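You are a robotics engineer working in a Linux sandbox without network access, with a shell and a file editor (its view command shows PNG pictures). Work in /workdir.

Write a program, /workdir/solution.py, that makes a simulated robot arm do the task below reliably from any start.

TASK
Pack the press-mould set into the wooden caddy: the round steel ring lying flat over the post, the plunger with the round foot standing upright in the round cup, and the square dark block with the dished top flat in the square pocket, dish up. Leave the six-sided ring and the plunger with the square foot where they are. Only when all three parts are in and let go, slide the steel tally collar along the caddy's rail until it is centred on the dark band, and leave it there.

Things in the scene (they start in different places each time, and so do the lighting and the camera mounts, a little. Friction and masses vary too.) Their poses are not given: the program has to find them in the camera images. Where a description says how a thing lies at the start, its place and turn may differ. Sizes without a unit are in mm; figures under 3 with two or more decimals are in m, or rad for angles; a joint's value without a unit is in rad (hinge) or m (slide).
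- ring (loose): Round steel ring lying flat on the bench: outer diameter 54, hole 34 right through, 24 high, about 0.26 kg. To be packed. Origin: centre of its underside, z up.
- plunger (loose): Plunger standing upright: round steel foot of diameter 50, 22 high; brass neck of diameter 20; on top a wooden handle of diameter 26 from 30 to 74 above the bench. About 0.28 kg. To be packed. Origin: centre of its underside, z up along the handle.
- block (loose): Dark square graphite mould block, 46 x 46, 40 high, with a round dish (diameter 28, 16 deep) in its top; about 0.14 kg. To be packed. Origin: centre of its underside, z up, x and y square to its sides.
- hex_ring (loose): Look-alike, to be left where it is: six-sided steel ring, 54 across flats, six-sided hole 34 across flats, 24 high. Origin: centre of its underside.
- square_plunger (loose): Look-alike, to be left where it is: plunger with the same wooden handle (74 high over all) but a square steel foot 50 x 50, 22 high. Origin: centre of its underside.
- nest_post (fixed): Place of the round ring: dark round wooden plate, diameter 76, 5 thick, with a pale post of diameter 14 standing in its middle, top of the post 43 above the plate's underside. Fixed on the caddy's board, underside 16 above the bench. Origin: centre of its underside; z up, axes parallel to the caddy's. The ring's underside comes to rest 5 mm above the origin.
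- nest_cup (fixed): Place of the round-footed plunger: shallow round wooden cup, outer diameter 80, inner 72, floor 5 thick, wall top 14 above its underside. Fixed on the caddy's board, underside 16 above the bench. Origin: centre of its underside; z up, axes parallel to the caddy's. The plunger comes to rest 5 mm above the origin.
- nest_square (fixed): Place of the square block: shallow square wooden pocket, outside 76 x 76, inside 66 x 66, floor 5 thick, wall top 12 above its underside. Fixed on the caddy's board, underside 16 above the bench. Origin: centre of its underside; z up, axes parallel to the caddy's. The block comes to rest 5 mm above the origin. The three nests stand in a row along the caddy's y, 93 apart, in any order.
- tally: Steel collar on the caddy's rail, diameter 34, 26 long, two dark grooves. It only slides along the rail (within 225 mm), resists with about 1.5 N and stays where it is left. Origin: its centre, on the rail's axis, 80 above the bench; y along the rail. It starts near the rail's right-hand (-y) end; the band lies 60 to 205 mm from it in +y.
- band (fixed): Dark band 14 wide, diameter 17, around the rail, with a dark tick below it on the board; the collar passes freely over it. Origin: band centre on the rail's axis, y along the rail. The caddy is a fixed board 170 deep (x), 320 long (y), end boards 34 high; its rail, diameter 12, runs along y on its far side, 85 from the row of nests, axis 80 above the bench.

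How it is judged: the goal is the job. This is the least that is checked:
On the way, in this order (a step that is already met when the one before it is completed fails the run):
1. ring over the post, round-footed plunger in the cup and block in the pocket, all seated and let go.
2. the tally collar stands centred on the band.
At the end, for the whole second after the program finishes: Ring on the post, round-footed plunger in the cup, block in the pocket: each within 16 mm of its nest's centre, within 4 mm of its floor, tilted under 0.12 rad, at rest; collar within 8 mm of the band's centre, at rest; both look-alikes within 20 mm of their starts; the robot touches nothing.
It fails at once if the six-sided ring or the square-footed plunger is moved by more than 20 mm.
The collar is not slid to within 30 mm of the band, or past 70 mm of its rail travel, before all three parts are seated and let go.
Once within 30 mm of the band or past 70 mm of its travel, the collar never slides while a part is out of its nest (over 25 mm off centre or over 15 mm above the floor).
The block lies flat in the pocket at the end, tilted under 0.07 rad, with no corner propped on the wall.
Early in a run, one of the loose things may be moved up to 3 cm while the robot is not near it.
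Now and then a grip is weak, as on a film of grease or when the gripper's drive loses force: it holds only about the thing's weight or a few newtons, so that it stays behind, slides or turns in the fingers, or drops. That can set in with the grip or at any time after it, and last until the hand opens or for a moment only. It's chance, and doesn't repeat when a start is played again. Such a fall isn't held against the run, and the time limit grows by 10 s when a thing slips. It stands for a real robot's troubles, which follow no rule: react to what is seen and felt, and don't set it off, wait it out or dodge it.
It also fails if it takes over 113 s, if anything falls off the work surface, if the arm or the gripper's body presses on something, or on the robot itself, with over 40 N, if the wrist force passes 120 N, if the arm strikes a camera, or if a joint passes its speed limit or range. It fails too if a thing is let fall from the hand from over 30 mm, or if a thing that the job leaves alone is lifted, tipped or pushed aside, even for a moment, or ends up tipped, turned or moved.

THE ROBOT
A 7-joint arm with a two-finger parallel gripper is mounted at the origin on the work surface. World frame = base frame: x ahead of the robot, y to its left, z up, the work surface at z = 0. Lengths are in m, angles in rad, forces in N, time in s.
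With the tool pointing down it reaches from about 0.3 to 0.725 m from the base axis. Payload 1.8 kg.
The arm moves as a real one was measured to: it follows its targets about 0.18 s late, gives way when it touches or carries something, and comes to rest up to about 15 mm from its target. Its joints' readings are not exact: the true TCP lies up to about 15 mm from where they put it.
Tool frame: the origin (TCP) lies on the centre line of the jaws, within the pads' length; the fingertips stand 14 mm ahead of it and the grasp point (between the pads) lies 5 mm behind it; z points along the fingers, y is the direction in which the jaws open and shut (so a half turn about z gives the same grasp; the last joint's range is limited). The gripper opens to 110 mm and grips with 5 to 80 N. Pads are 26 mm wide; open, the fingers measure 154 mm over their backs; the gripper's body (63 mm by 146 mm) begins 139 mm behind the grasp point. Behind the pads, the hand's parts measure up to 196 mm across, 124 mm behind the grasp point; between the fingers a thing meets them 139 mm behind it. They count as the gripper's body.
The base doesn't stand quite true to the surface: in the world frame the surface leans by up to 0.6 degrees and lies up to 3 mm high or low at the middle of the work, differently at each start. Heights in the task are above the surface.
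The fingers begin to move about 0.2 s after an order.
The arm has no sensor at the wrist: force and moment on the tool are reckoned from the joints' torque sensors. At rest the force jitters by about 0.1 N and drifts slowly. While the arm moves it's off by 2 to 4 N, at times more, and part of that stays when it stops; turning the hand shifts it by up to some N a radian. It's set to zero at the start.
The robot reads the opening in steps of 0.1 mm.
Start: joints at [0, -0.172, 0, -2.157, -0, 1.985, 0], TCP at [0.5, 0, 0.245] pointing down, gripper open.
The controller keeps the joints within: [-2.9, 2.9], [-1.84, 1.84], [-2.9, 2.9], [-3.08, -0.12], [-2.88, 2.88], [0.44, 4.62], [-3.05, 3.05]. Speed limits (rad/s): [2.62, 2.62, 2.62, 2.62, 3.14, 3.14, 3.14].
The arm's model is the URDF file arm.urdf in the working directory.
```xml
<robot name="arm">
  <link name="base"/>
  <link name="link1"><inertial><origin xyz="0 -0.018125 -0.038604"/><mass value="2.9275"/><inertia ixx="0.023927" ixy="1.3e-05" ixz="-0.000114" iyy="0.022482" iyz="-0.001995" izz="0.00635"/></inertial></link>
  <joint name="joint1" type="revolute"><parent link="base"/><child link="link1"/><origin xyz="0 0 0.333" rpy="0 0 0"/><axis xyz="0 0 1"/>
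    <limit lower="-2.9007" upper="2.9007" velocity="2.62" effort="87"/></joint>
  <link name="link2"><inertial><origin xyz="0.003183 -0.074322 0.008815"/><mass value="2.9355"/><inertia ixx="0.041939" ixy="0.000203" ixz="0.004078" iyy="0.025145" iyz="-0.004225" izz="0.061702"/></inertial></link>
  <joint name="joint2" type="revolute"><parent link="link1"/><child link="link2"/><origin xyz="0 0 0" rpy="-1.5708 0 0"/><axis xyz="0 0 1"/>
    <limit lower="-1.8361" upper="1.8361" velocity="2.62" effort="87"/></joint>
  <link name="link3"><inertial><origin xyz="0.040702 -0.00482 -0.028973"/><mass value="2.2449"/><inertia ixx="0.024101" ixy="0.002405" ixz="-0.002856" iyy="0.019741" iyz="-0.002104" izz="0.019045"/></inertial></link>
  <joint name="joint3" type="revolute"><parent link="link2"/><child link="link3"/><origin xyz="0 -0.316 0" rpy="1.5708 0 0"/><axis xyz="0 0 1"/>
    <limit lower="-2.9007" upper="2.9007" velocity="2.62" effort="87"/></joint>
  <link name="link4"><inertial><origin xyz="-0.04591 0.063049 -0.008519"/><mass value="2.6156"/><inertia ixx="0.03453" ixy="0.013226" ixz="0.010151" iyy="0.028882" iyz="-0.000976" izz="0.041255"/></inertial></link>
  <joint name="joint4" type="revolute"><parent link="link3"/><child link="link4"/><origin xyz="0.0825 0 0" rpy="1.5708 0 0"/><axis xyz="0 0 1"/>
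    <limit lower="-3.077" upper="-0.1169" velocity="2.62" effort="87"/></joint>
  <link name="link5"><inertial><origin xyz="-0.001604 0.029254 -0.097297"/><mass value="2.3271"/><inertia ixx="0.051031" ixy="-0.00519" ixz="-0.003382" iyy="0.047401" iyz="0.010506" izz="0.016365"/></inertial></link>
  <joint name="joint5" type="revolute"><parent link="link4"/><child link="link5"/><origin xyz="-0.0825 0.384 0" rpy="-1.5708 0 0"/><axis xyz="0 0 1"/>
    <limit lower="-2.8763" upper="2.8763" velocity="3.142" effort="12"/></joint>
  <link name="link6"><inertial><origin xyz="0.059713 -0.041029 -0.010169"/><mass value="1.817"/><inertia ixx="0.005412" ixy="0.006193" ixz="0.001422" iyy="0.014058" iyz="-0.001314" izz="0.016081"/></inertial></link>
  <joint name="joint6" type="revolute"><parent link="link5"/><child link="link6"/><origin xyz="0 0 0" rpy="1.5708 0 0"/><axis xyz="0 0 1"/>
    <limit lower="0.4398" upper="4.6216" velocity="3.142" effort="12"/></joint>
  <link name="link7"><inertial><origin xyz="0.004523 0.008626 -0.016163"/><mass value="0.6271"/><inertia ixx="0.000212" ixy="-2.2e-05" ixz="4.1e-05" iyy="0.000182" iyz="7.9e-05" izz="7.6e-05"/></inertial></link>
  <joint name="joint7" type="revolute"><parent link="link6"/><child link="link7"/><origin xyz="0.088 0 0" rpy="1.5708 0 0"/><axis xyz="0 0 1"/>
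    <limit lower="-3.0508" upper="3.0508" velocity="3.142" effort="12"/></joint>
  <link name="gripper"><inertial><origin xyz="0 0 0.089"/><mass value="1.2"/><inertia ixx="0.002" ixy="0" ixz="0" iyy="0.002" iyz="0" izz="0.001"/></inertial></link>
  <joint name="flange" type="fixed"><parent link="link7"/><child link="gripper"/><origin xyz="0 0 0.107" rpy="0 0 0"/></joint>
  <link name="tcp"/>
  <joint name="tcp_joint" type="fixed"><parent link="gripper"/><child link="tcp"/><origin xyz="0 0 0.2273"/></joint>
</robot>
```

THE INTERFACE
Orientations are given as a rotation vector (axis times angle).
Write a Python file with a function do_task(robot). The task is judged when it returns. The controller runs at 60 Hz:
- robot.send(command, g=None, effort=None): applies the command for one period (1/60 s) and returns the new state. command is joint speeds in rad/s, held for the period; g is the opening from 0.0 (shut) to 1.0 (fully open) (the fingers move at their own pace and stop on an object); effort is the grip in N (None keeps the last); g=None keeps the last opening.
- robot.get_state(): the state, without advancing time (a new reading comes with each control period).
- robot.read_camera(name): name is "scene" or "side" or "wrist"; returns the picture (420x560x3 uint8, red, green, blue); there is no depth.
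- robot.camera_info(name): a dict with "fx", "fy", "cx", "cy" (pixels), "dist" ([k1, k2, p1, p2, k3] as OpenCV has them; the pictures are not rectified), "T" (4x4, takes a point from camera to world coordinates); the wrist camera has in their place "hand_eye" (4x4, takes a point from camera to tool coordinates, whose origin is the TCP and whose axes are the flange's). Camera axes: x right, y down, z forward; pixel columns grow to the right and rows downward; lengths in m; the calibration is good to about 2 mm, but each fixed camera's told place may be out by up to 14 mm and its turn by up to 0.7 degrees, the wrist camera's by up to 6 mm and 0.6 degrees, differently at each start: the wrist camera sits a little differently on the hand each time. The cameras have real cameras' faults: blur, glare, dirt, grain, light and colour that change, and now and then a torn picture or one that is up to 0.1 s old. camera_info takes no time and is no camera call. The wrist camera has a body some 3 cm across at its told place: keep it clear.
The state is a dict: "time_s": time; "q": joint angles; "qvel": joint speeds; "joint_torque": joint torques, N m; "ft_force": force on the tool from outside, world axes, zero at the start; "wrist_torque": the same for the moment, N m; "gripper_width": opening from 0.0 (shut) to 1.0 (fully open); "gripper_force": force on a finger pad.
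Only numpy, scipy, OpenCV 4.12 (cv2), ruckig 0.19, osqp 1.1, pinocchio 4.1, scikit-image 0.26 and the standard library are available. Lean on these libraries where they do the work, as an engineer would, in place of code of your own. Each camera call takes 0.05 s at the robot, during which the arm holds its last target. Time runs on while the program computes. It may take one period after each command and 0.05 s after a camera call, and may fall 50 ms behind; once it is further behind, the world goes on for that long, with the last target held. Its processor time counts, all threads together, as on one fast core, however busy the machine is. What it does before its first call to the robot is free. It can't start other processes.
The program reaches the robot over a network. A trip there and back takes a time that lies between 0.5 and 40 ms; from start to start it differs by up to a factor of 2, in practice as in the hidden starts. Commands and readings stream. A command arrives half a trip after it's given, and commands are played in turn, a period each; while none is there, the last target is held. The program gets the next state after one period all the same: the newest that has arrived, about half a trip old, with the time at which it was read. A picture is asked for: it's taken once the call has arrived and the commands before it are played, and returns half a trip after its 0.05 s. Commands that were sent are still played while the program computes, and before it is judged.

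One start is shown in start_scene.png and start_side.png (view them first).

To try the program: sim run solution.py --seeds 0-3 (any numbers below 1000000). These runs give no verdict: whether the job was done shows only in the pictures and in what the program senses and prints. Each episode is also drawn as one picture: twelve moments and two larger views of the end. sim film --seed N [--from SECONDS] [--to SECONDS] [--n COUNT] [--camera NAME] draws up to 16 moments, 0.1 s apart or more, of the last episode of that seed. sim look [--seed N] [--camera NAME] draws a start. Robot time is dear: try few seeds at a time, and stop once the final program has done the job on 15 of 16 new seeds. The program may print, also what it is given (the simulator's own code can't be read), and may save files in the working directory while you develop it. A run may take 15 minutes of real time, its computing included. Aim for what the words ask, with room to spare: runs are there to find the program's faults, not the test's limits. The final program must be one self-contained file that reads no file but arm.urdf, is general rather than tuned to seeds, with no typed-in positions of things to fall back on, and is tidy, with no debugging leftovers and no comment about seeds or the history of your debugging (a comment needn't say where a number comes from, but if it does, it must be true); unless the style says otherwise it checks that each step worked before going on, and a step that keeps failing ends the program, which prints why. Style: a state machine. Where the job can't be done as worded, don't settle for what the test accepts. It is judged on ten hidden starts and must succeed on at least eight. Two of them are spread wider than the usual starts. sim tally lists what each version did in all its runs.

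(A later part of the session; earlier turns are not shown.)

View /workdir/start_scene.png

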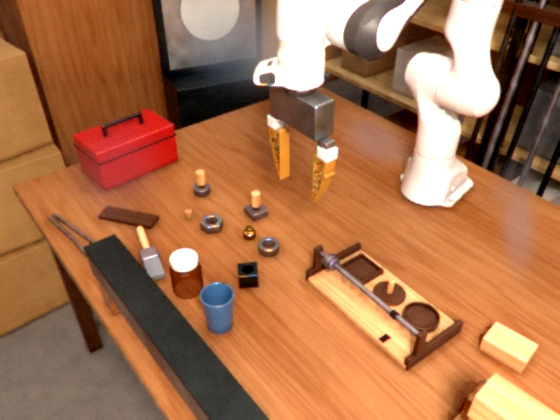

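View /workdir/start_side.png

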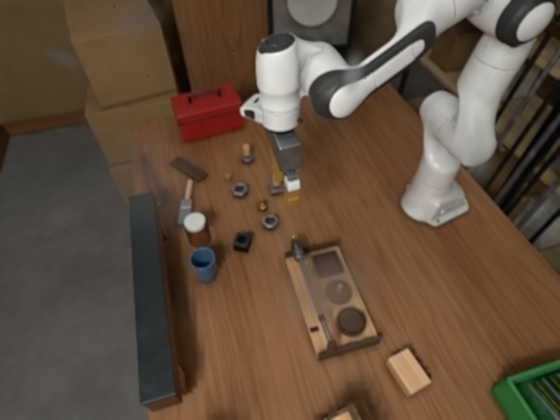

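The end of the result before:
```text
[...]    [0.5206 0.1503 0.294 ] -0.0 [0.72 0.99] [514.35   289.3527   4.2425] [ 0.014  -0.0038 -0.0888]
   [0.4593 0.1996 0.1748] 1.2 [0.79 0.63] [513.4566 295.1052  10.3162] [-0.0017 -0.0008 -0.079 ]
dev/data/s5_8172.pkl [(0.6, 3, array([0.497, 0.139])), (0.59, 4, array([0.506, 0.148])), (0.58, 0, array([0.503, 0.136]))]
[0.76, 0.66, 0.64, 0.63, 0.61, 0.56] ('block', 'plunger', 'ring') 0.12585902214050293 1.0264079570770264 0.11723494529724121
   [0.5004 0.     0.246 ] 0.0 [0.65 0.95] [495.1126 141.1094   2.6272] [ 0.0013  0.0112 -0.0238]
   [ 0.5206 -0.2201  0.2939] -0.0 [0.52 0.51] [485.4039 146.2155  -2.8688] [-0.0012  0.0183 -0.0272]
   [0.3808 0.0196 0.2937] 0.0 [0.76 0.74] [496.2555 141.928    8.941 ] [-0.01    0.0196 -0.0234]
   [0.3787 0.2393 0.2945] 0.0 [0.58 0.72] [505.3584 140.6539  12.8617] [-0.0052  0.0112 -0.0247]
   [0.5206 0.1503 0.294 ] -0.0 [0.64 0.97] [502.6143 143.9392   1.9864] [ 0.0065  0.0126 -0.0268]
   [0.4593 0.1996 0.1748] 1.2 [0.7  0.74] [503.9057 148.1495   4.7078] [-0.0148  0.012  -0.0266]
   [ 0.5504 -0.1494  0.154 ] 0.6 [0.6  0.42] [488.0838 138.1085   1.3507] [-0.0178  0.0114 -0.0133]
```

```bash
cd /workdir; cat > dev/t3.py <<'EOF'
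exec(open('dev/lib.py').read())
from scipy.optimize import least_squares
M=pin.buildModelFromUrdf('arm.urdf'); D=M.createData(); FI=M.getFrameId('tcp')
def fk(q):
    pin.framesForwardKinematics(M,D,q); return D.oMf[FI].homogeneous.copy()
def corr(v,sh,p):
    pts,px,n,_=v.outline(sh,p); st=np.arange(-2,2.1,.25); al,tot=v.profiles(px,n,st); i=al.argmax(1); ok=(i>0)&(i<len(st)-1)&(al.max(1)>.04**2)
    return pts[ok],(px+n*st[i][:,None])[ok],n[ok]
ALL=[]
for f in FILES:
    cam,vs=load(f); he0=cam.hand_eye.copy(); calibrate_hand_eye(cam,vs[:6]); [v.mask_hand() for v in vs]
    sh=pickle.load(open(f,'rb'))[2]; qs=[s[2]['q'] for s in (sh[2:10] if '/c' in f else sh)]
    g=Grid((.2,-.2),(.8,.55),.003)
    s,p,i=max([(s,p,i) for i,v in enumerate(vs[:6]) for s,p in Scan(v,g,0).best(ANY_CADDY,1,np.arange(-.36,.37,.06))],key=lambda x:x[0])
    S=[.005,.005,.006,.008,.008,.025]
    _,o,q=max([(vs[i].match(sh,q)[0],o,q) for o,sh in CADDIES.items() for q in [fit(sh,p,[vs[i]],S)]],key=lambda x:x[0]); sh=CADDIES[o]
    obs=[];objs=[q]
    for k,v in enumerate(vs):
        if v.match(sh,q)[1]>.4:
            w=fit(sh,fit(sh,q,[v],S),[v],S)
            if v.match(sh,w)[0]>.6: obs.append((0,k,*corr(v,sh,w)))
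    g=Grid((.3,-.5),(.8,.3),.002); scans=[Scan(v,g,0) for v in vs]; t=time.time()
    for name,sh in SHAPES.items():
        c=[]
        for k,v in enumerate(vs):
            for s,p in scans[k].best(sh,2):
                w=fit(sh,p,[v],[.003,.003,.004,0,0,.1 if sh.symmetry else 0],6); m,share=v.match(sh,w)
                if share>.7: c.append((m,s,k,w))
        c.sort(key=lambda x:-x[0]); b=c[0][3]; good=[x for x in c if np.linalg.norm(x[3][:2,3]-b[:2,3])<.02]; bad=[x for x in c if np.linalg.norm(x[3][:2,3]-b[:2,3])>=.02]
        print(f[9:12],name,b[:3,3],[(round(x[0],2),round(float(x[1]),2)) for x in good],'|',[(round(x[0],2),round(float(x[1]),2)) for x in bad[:2]])
        objs.append(b)
        for m,s,k,w in good:
            if sh.symmetry: w=w@frame([0,0,0],-(yaw_of(w)-yaw_of(b)-wrap(yaw_of(w)-yaw_of(b),sh.symmetry)))
            obs.append((len(objs)-1,k,*corr(vs[k],sh,w)))
    print(time.time()-t)
    ALL.append((f,cam.matrix,he0,cam.hand_eye,qs,objs,obs))
pickle.dump(ALL,open('dev/ba.pkl','wb'))
EOF
python3 dev/t3.py
cat > dev/t4.py <<'EOF'
exec(open('dev/lib.py').read())
from scipy.optimize import least_squares
M=pin.buildModelFromUrdf('arm.urdf'); D=M.createData(); FI=M.getFrameId('tcp')
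def fk(q):
    pin.framesForwardKinematics(M,D,q); return D.oMf[FI].homogeneous.copy()
E=lambda x:pin.exp6(np.array(x,float)).homogeneous
for f,K,he0,he,qs,objs,obs in pickle.load(open('dev/ba.pkl','rb')):
  print(f)
  for nm,sj,sh,si in [('none',0,0,0),('he',0,1,0),('j+he',1,1,0),('he+int',0,1,1),('all',1,1,1)]:
    def res(x):
        dq=x[:7]*.008*sj; h=he@E(x[7:13]*np.r_[[.002]*3,[.006]*3]*sh); k=x[13:18]*np.r_[.02,.02,8,8,.03]*si
        pl=E(np.r_[0,0,x[18]*.01,x[19]*.01,x[20]*.01,0]); r=[]
        cams=[np.linalg.inv(fk(q+dq)@h) for q in qs]
        for o,v,pts,px,n in obs:
            P=objs[o].copy(); P=frame(np.r_[P[:2,3]+x[21+3*o:23+3*o]*.05,0],yaw_of(P)+x[23+3*o]*.1)
            c=apply(cams[v]@pl@P,pts); u=c[:,:2]/c[:,2:]; u=u*(1+k[4]*(u**2).sum(1))[:,None]
            u=u*[K[0,0]*(1+k[0]),K[1,1]*(1+k[1])]+K[:2,2]+k[2:4]; r.append(((u-px)*n).sum(1))
        return np.r_[np.concatenate(r),x*2]
    s=least_squares(res,np.zeros(21+3*len(objs)),loss='soft_l1',max_nfev=15); x=s.x
    print('  ',nm,round(np.sqrt(np.mean(s.fun**2)),2),'dq',x[:7]*8*sj,'he',np.round(x[7:13]*np.r_[[2]*3,[6]*3]*sh,1),'k',x[13:18]*np.r_[.02,.02,8,8,.03]*si,np.round(x[18:21]*10,1))
EOF
python3 dev/t4.py | sed 's/  */ /g'
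```

```text
c0. ring [ 0.4657 -0.4414  0.0006] [(0.89, 0.93)] | [(0.75, 0.73), (0.71, 0.71)]
c0. hex_ring [ 0.4824 -0.2173  0.0031] [(0.92, 0.79), (0.85, 0.78), (0.84, 0.8)] | [(0.75, 0.74), (0.43, 0.55)]
c0. plunger [0.5115 0.0525 0.0016] [(0.73, 0.55), (0.72, 0.67), (0.67, 0.49), (0.65, 0.33), (0.63, 0.55), (0.63, 0.43), (0.62, 0.48)] | [(0.54, 0.39), (0.43, 0.5)]
c0. square_plunger [ 0.4906 -0.0675  0.0017] [(0.71, 0.45), (0.7, 0.53), (0.69, 0.36), (0.61, 0.44)] | [(0.61, 0.59), (0.53, 0.49)]
c0. block [ 0.6458 -0.2609  0.0028] [(0.86, 0.88), (0.85, 0.86)] | [(0.53, 0.48), (0.47, 0.59)]
2.2995407581329346
c1. ring [ 0.48   -0.0081 -0.0045] [(0.95, 0.95), (0.91, 0.94), (0.89, 0.94)] | [(0.91, 0.95), (0.84, 0.8)]
c1. hex_ring [ 0.5032 -0.1955  0.0004] [(0.94, 0.91), (0.92, 0.93), (0.91, 0.91)] | [(0.74, 0.75), (0.72, 0.73)]
c1. plunger [ 0.5083 -0.1941 -0.0004] [(0.72, 0.63), (0.43, 0.5)] | [(0.68, 0.61), (0.59, 0.64)]
c1. square_plunger [ 0.4181 -0.0829 -0.0025] [(0.81, 0.59), (0.73, 0.4)] | [(0.67, 0.7), (0.59, 0.59)]
c1. block [ 0.6082 -0.2171 -0.0007] [(0.88, 0.88), (0.84, 0.85), (0.72, 0.85)] | [(0.56, 0.65), (0.53, 0.65)]
2.2506251335144043
s0_ ring [ 0.5868 -0.2228 -0.0018] [(0.96, 0.95), (0.89, 0.95), (0.88, 0.93)] | [(0.94, 0.95), (0.8, 0.76)]
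s0_ hex_ring [ 0.4893 -0.3992  0.003 ] [(0.89, 0.84), (0.88, 0.71)] | [(0.78, 0.73), (0.72, 0.76)]
s0_ plunger [ 0.5863 -0.2201  0.0019] [(0.9, 0.78), (0.43, 0.56)] | [(0.87, 0.76), (0.86, 0.68)]
s0_ square_plunger [ 0.4441 -0.0398 -0.0033] [(0.83, 0.68), (0.8, 0.57), (0.79, 0.58), (0.79, 0.57), (0.77, 0.53)] | [(0.67, 0.64), (0.62, 0.53)]
s0_ block [ 0.7155  0.0413 -0.003 ] [(0.88, 0.56)] | [(0.74, 0.68), (0.64, 0.65)]
2.557676315307617
s1_ ring [ 0.4112 -0.2865 -0.0041] [(0.94, 0.93), (0.92, 0.94), (0.89, 0.94), (0.87, 0.64)] | [(0.82, 0.83), (0.81, 0.69)]
s1_ hex_ring [ 0.4788 -0.0296  0.0013] [(0.92, 0.71), (0.89, 0.85), (0.88, 0.87), (0.87, 0.86), (0.85, 0.85), (0.83, 0.87), (0.83, 0.84), (0.82, 0.83)] | [(0.72, 0.5), (0.72, 0.74)]
s1_ plunger [ 0.5157 -0.3271 -0.0033] [(0.85, 0.64), (0.79, 0.61)] | [(0.66, 0.53), (0.66, 0.62)]
s1_ square_plunger [ 0.3649 -0.4385 -0.0026] [(0.69, 0.57)] | [(0.62, 0.61), (0.57, 0.51)]
s1_ block [ 0.6688 -0.0282  0.0015] [(0.83, 0.79), (0.81, 0.81), (0.8, 0.86), (0.72, 0.77), (0.68, 0.56)] | [(0.56, 0.65), (0.51, 0.5)]
2.5148978233337402
s2_ ring [ 0.6401 -0.2262 -0.0028] [(0.94, 0.95), (0.93, 0.96), (0.92, 0.96)] | [(0.84, 0.81), (0.82, 0.79)]
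s2_ hex_ring [ 0.4526 -0.1887  0.0009] [(0.95, 0.91), (0.93, 0.92), (0.91, 0.91), (0.91, 0.94), (0.9, 0.94)] | [(0.78, 0.74), (0.75, 0.78)]
s2_ plunger [ 0.5495 -0.4655 -0.003 ] [(0.83, 0.55)] | [(0.83, 0.7), (0.73, 0.53)]
s2_ square_plunger [ 0.4521 -0.0764 -0.0025] [(0.85, 0.69), (0.83, 0.62), (0.81, 0.68), (0.79, 0.61)] | [(0.67, 0.39), (0.56, 0.53)]
s2_ block [0.704  0.0746 0.    ] [(0.84, 0.64), (0.81, 0.81)] | [(0.65, 0.58), (0.61, 0.55)]
2.4010510444641113
s3_ ring [ 0.507  -0.2787 -0.0033] [(0.95, 0.96), (0.95, 0.95), (0.91, 0.95), (0.91, 0.85), (0.88, 0.67), (0.85, 0.67)] | [(0.86, 0.83), (0.85, 0.82)]
s3_ hex_ring [ 0.5141 -0.1914  0.0011] [(0.95, 0.89), (0.94, 0.87), (0.93, 0.89), (0.93, 0.89), (0.9, 0.87), (0.89, 0.86)] | [(0.77, 0.75), (0.74, 0.74)]
s3_ plunger [ 0.5919 -0.3324 -0.0047] [(0.85, 0.66)] | [(0.8, 0.68), (0.76, 0.67)]
s3_ square_plunger [ 0.4759 -0.0561  0.0002] [(0.85, 0.48), (0.81, 0.68), (0.81, 0.59), (0.81, 0.58), (0.79, 0.63)] | [(0.72, 0.7), (0.51, 0.39)]
s3_ block [ 0.6999 -0.1462  0.0016] [(0.83, 0.9), (0.78, 0.85)] | [(0.68, 0.55), (0.65, 0.53)]
2.4605162143707275
s4_ ring [ 0.5997 -0.3584 -0.0015] [(0.92, 0.94)] | [(0.83, 0.82), (0.79, 0.75)]
s4_ hex_ring [ 0.5989 -0.0419  0.0012] [(0.95, 0.83), (0.91, 0.8), (0.9, 0.83), (0.88, 0.8), (0.88, 0.85)] | [(0.73, 0.74), (0.57, 0.55)]
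s4_ plunger [ 0.4381 -0.087  -0.0044] [(0.86, 0.63), (0.82, 0.62), (0.81, 0.54), (0.76, 0.59)] | [(0.71, 0.61), (0.64, 0.61)]
s4_ square_plunger [ 0.5054 -0.2215 -0.0046] [(0.87, 0.76), (0.84, 0.69), (0.82, 0.65), (0.81, 0.63), (0.78, 0.63), (0.78, 0.62)] | [(0.76, 0.72), (0.64, 0.63)]
s4_ block [ 0.5433 -0.1069  0.0006] [(0.89, 0.87), (0.87, 0.85), (0.85, 0.83), (0.71, 0.79), (0.69, 0.68)] | [(0.88, 0.83), (0.78, 0.76)]
2.5098249912261963
s5_ ring [ 0.7017 -0.1879 -0.0024] [(0.92, 0.94), (0.88, 0.95)] | [(0.8, 0.67), (0.75, 0.78)]
s5_ hex_ring [0.7117 0.0627 0.0042] [(0.85, 0.66), (0.79, 0.48)] | [(0.84, 0.79), (0.7, 0.73)]
s5_ plunger [ 0.5948 -0.1174 -0.0021] [(0.82, 0.74), (0.81, 0.56), (0.79, 0.62), (0.78, 0.67)] | [(0.64, 0.56), (0.62, 0.44)]
s5_ square_plunger [ 0.4714 -0.3392 -0.0024] [(0.8, 0.65), (0.75, 0.54)] | [(0.66, 0.62), (0.6, 0.53)]
s5_ block [ 0.4601 -0.1121  0.0014] [(0.84, 0.8), (0.82, 0.75), (0.75, 0.74), (0.75, 0.75), (0.75, 0.57)] | [(0.59, 0.55), (0.58, 0.61)]
2.5203938484191895
dev/data/c0.pkl
 none 4.07 dq [0. 0. 0. 0. 0. 0. 0.] he [0. 0. 0. 0. 0. 0.] k [0. 0. 0. 0. 0.] [ -4.9 18.4 -10.4]
 he 1.45 dq [0. 0. 0. 0. 0. 0. 0.] he [ 15.1 -9.7 -1.1 -21.2 -39.6 41.8] k [ 0. -0. 0. -0. -0.] [ 3. 27.1 9. ]
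 j+he 1.02 dq [ -0.3304 15.2508 -1.5545 2.9307 21.07 -13.006 12.8379] he [-0.5 -0.6 -0. 0.6 2.6 8.5] k [ 0. 0. -0. -0. -0.] [ 6.7 4.2 20.5]
 he+int 1.43 dq [0. 0. 0. 0. 0. 0. 0.] he [ 15.5 -9.3 -0.6 -7.3 -33.7 42.1] k [-0.0093 -0.0073 2.7119 -5.6917 -0.0057] [ 6.6 24.6 8.9]
 all 1.01 dq [ -0.2982 45.0427 -2.5363 23.715 20.5917 -19.666 15.4986] he [-0. 0. -0.1 -0.9 3.7 7.2] k [ 0.0206 0.0151 0.9873 2.6376 -0.0003] [-0.6 1.1 33. ]
dev/data/c1.pkl
 none 3.12 dq [0. 0. 0. 0. 0. 0. 0.] he [0. 0. 0. 0. 0. 0.] k [0. 0. 0. 0. 0.] [-1.6 -1.2 -6.7]
 he 2.04 dq [0. 0. 0. 0. 0. 0. 0.] he [ 14.3 -0.6 -32.1 -14.8 -37.8 37.9] k [-0. -0. -0. 0. 0.] [32.9 18.5 8.4]
 j+he 1.97 dq [ -0.7698 -0.4891 5.3137 -6.4157 26.0294 -11.3849 10.6991] he [ 0.2 -0.4 -0.7 1.5 0.3 2.6] k [ 0. 0. 0. -0. -0.] [ 7.5 3.6 18.8]
 he+int 2.03 dq [0. 0. 0. 0. 0. 0. 0.] he [ 15.5 -0.8 -26.8 -15.9 -31.6 37.5] k [-0.0111 -0.0074 3.5219 0.5681 0.0008] [31.7 14.1 7.8]
 all 1.96 dq [ -1.1066 3.493 11.1912 -0.5576 27.5256 -16.2195 8.0591] he [ 0.2 0.6 -0.3 -3.8 0.9 3.2] k [0.0066 0.0068 0.3196 3.8491 0.0027] [ 4.9 3.5 19.9]
dev/data/s0_6036.pkl
 none 4.56 dq [0. 0. 0. 0. 0. 0. 0.] he [0. 0. 0. 0. 0. 0.] k [0. 0. 0. 0. 0.] [2.2 1.4 4.4]
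 he 2.6 dq [0. 0. 0. 0. 0. 0. 0.] he [ 19.1 -16.6 0.1 -29. -46.6 41.1] k [ 0. -0. -0. -0. -0.] [ 8. 24.8 29.1]
 j+he 2.31 dq [ 0.9955 0.2433 -12.1044 4.5166 11.1218 -22.1 23.2675] he [ 5.6 -5. -0.1 -1.6 -11.2 9.4] k [ 0. 0. -0. -0. 0.] [14.6 3.3 27.6]
 he+int 2.52 dq [0. 0. 0. 0. 0. 0. 0.] he [ 17.2 -21.3 -0.3 -16. -66.8 37.7] k [ 0.0206 0.032 -9.9189 -6.3429 0.0354] [-3.4 34.1 35.1]
 all 2.09 dq [ 0.0232 20.6745 -5.5092 31.7593 17.4339 -41.4243 23.1908] he [ 2. -0.4 0.1 -5.1 -15.1 1.1] k [ 0.0343 0.0206 -4.3419 8.4151 0.0153] [ 3.9 4.2 35.2]
dev/data/s1_6035.pkl
 none 3.73 dq [0. 0. 0. 0. 0. 0. 0.] he [0. 0. 0. 0. 0. 0.] k [0. 0. 0. 0. 0.] [-11.8 5.9 -19.6]
 he 1.83 dq [0. 0. 0. 0. 0. 0. 0.] he [ 16.5 -5.9 -0.4 -10.2 -44.5 31. ] k [ 0. 0. 0. 0. -0.] [-3.4 27.4 2.2]
 j+he 0.87 dq [ -1.1664 -0.6934 0.6625 -3.8605 23.2826 -15.6463 8.0682] he [ 0.1 -0.8 -0.1 2.4 -1.8 1.6] k [-0. -0. 0. 0. -0.] [ 1.4 11.1 4.6]
 he+int 1.7 dq [0. 0. 0. 0. 0. 0. 0.] he [ 18.1 -5.3 -0.2 -9.7 -32. 31.6] k [-0.0318 -0.0179 6.8859 -1.3958 -0. ] [ 6.8 22.1 -1.6]
 all 0.83 dq [ -1.3528 -1.101 2.4018 6.06 25.3571 -28.0552 4.5816] he [-1.5 3.7 0.4 -0.8 -2.7 2.9] k [ 0.0025 -0.0047 -2.0937 5.8122 -0.0011] [ 2.8 10.3 1.9]
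dev/data/s2_6037.pkl
 none 4.51 dq [0. 0. 0. 0. 0. 0. 0.] he [0. 0. 0. 0. 0. 0.] k [0. 0. 0. 0. 0.] [ 3.5 23.2 9.4]
 he 1.95 dq [0. 0. 0. 0. 0. 0. 0.] he [ 16.9 -2. -0.9 -3.8 -46.1 30.7] k [ 0. -0. 0. -0. 0.] [ 2.5 38.7 10.5]
 j+he 1.34 dq [ -0.7792 5.5831 1.5341 -12.4043 22.788 -6.0265 6.3362] he [-0.2 -0.6 -0.5 -0.2 -0.1 2.4] k [-0. 0. 0. 0. 0.] [ 4.5 18.2 18.5]
 he+int 1.85 dq [0. 0. 0. 0. 0. 0. 0.] he [ 17.4 -2.9 -2.1 13.6 -45.9 31.6] k [-0.0002 0.0162 1.3621 -7.1446 0.0185] [-1.6 43.1 4.6]
 all 1.35 dq [-1.0993 17.837 2.1359 -4.5061 23.3297 -8.5659 5.6238] he [-0.3 -0. -0.3 -0.1 -0.3 2.7] k [ 0.0033 0.0003 -0.3363 0.8858 0.0065] [ 3.6 16.4 25.9]
dev/data/s3_6038.pkl
 none 4.04 dq [0. 0. 0. 0. 0. 0. 0.] he [0. 0. 0. 0. 0. 0.] k [0. 0. 0. 0. 0.] [-7. -9.4 -8.5]
 he 2.96 dq [0. 0. 0. 0. 0. 0. 0.] he [ 17.8 -11.2 3.8 -18.6 -48.8 35.5] k [-0. 0. -0. -0. 0.] [-11.6 27.2 -0.1]
 j+he 2.82 dq [ -0.2753 8.3163 -5.4579 4.4968 14.9607 -18.794 13.8897] he [ 2.6 -0.2 -0. 4.5 -8.4 8.5] k [ 0. -0. -0. -0. -0.] [-3.5 5.2 1.8]
 he+int 2.92 dq [0. 0. 0. 0. 0. 0. 0.] he [ 17.4 -10.8 0.1 -0.8 -55.2 34.3] k [-0.0257 -0.0178 -2.3873 -8.9779 0.0091] [ 1.7 30.4 0.2]
 all 2.76 dq [ 0.2639 5.2591 -10.5444 2.5304 9.7238 -20.5786 28.8004] he [ 5.5 0.8 0.3 7.7 -4.3 1.4] k [ 0.0042 -0.0025 4.5309 -0.6051 -0.0071] [-2.1 1. 2.6]
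dev/data/s4_8175.pkl
 none 4.54 dq [0. 0. 0. 0. 0. 0. 0.] he [0. 0. 0. 0. 0. 0.] k [0. 0. 0. 0. 0.] [-1.3 0.7 -5.6]
 he 2.59 dq [0. 0. 0. 0. 0. 0. 0.] he [ 3.1 -1.3 -0.2 -3.8 -14.2 36.6] k [-0. 0. 0. -0. -0.] [ 1.3 6.3 -1.6]
 j+he 0.95 dq [ -0.7513 17.8107 1.6875 -1.1419 24.4952 -10.3242 18.4822] he [ 0.5 -0.9 -0.3 1.1 -1.2 0.8] k [ 0. 0. -0. -0. 0.] [ 4.2 14.5 19.7]
 he+int 2.9 dq [0. 0. 0. 0. 0. 0. 0.] he [ 1.8 -1.2 -0.2 -0.4 -8.6 27.1] k [-0.0073 0.0057 1.3311 -0.9112 0.0043] [ 2.6 4.3 -2. ]
 all 0.93 dq [ -0.755 24.5811 1.899 3.8265 24.4853 -13.2715 14.5431] he [ 0.6 -0.1 0.1 -1.4 -2.7 4.6] k [ 0.0021 -0.0047 -0.4442 1.6251 -0.0007] [ 4.7 13. 24.3]
dev/data/s5_8172.pkl
 none 4.91 dq [0. 0. 0. 0. 0. 0. 0.] he [0. 0. 0. 0. 0. 0.] k [0. 0. 0. 0. 0.] [-1. -4.9 -3.3]
 he 2.46 dq [0. 0. 0. 0. 0. 0. 0.] he [ 16.7 -4.7 -0.4 -9.7 -47.2 37.6] k [-0. -0. 0. -0. -0.] [ 3.6 26.1 10.1]
 j+he 1.92 dq [ -0.4024 -11.2481 -0.2468 -13.7388 21.5577 -13.6563 17.4255] he [ 0.2 -0.5 -0.1 0.2 -1.2 1. ] k [-0. 0. 0. 0. 0.] [12.6 8.3 17.8]
 he+int 2.28 dq [0. 0. 0. 0. 0. 0. 0.] he [ 18.2 -3.4 -0.3 -25.9 -30.4 38.6] k [-0.0626 -0.051 8.6754 2.7045 0.0009] [31. 17.3 15. ]
 all 1.92 dq [ -0.6988 -5.6836 -1.2694 -7.7585 21.1853 -17.578 21.2861] he [ 0.7 0.7 0.2 -2.2 -0.2 -1.7] k [-0.0091 -0.0146 0.7345 1.0504 0.0019] [18.8 6.3 22.9]
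```

```bash
cd /workdir; cat > dev/t5.py <<'EOF'
exec(open('dev/lib.py').read())
ims=[]
for f in FILES:
    cam,vs=load(f); v=vs[1]
    small=cv2.resize(v.colour,(70,53),interpolation=cv2.INTER_AREA)
    from scipy.ndimage import median_filter
    bg=cv2.resize(np.dstack([median_filter(small[...,c],17,mode='reflect') for c in range(3)]),(560,420))
    d=cv2.GaussianBlur(v.colour,(0,0),1.2)-bg
    e=v.edges; n=e[v.clear>0][:,1:]/(e[v.clear>0][:,:1]+1e-5); g=n.mean(0); g/=np.linalg.norm(g)
    cross=np.sqrt(np.maximum((e[...,0]-e[...,1:]@g)/2,0))
    G=lambda x:cv2.cvtColor(np.clip(x*255,0,255).astype(np.uint8),cv2.COLOR_GRAY2BGR)
    ims+=[x[:240] for x in (v.picture[:,:,::-1],np.clip(128+d[...,::-1]*[900,350,150],0,255).astype(np.uint8),G(cross/.06))]
tile(ims,3,'dev/m0.png')
EOF
python3 dev/t5.py
```

View /workdir/dev/m0.png

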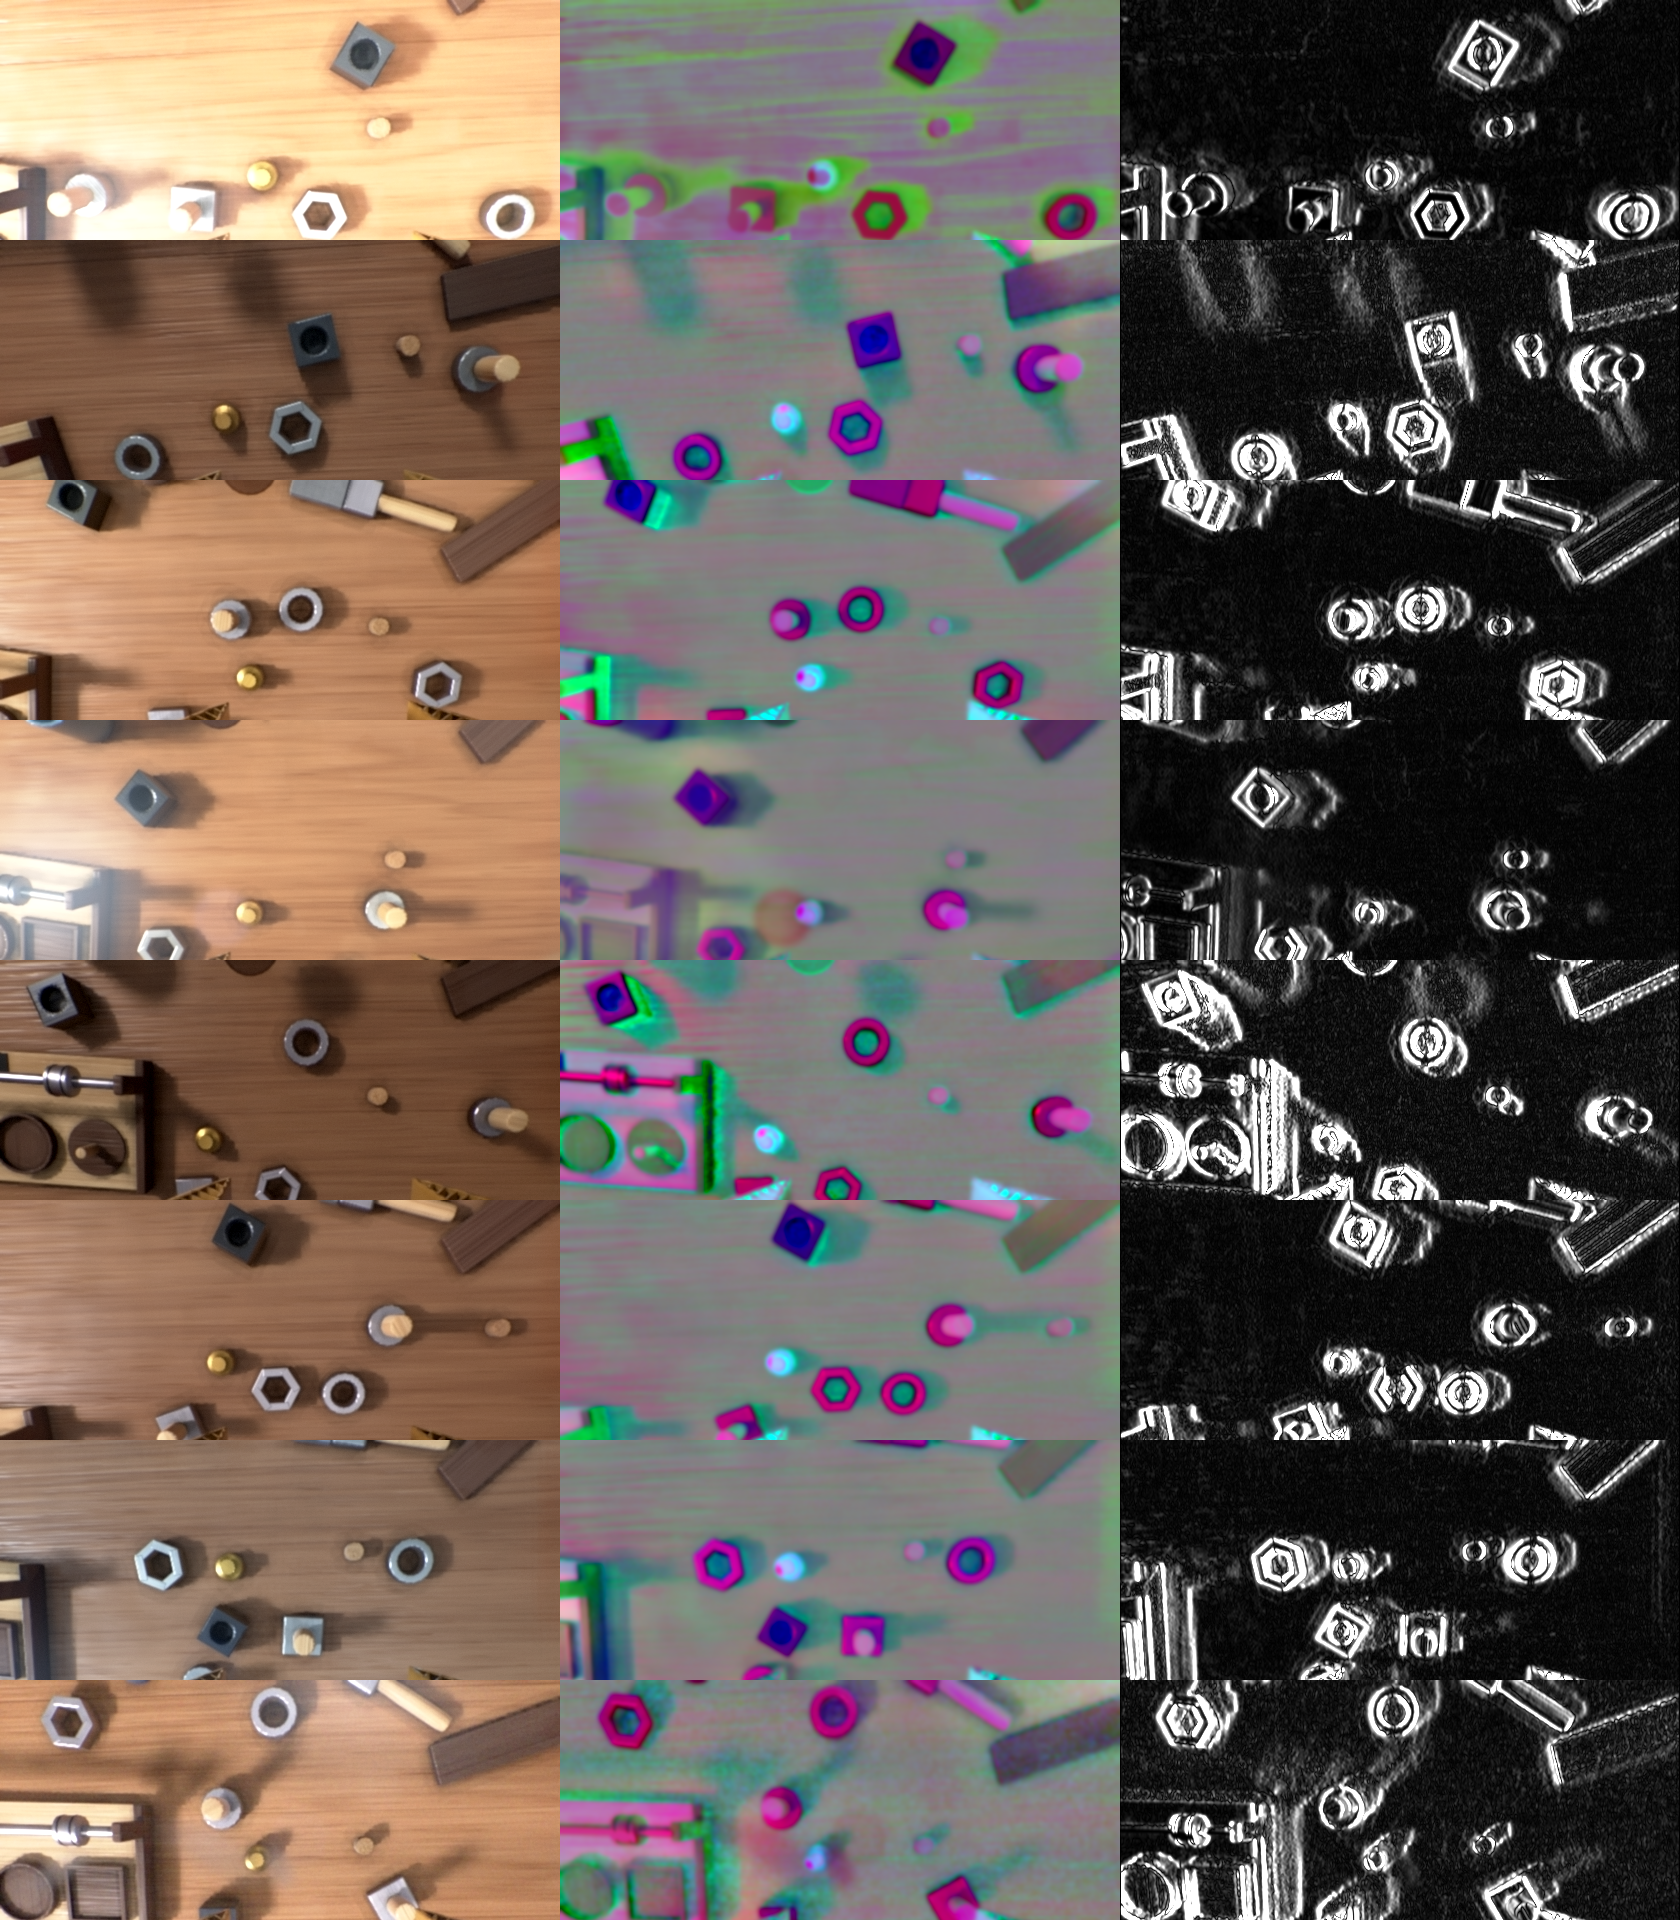

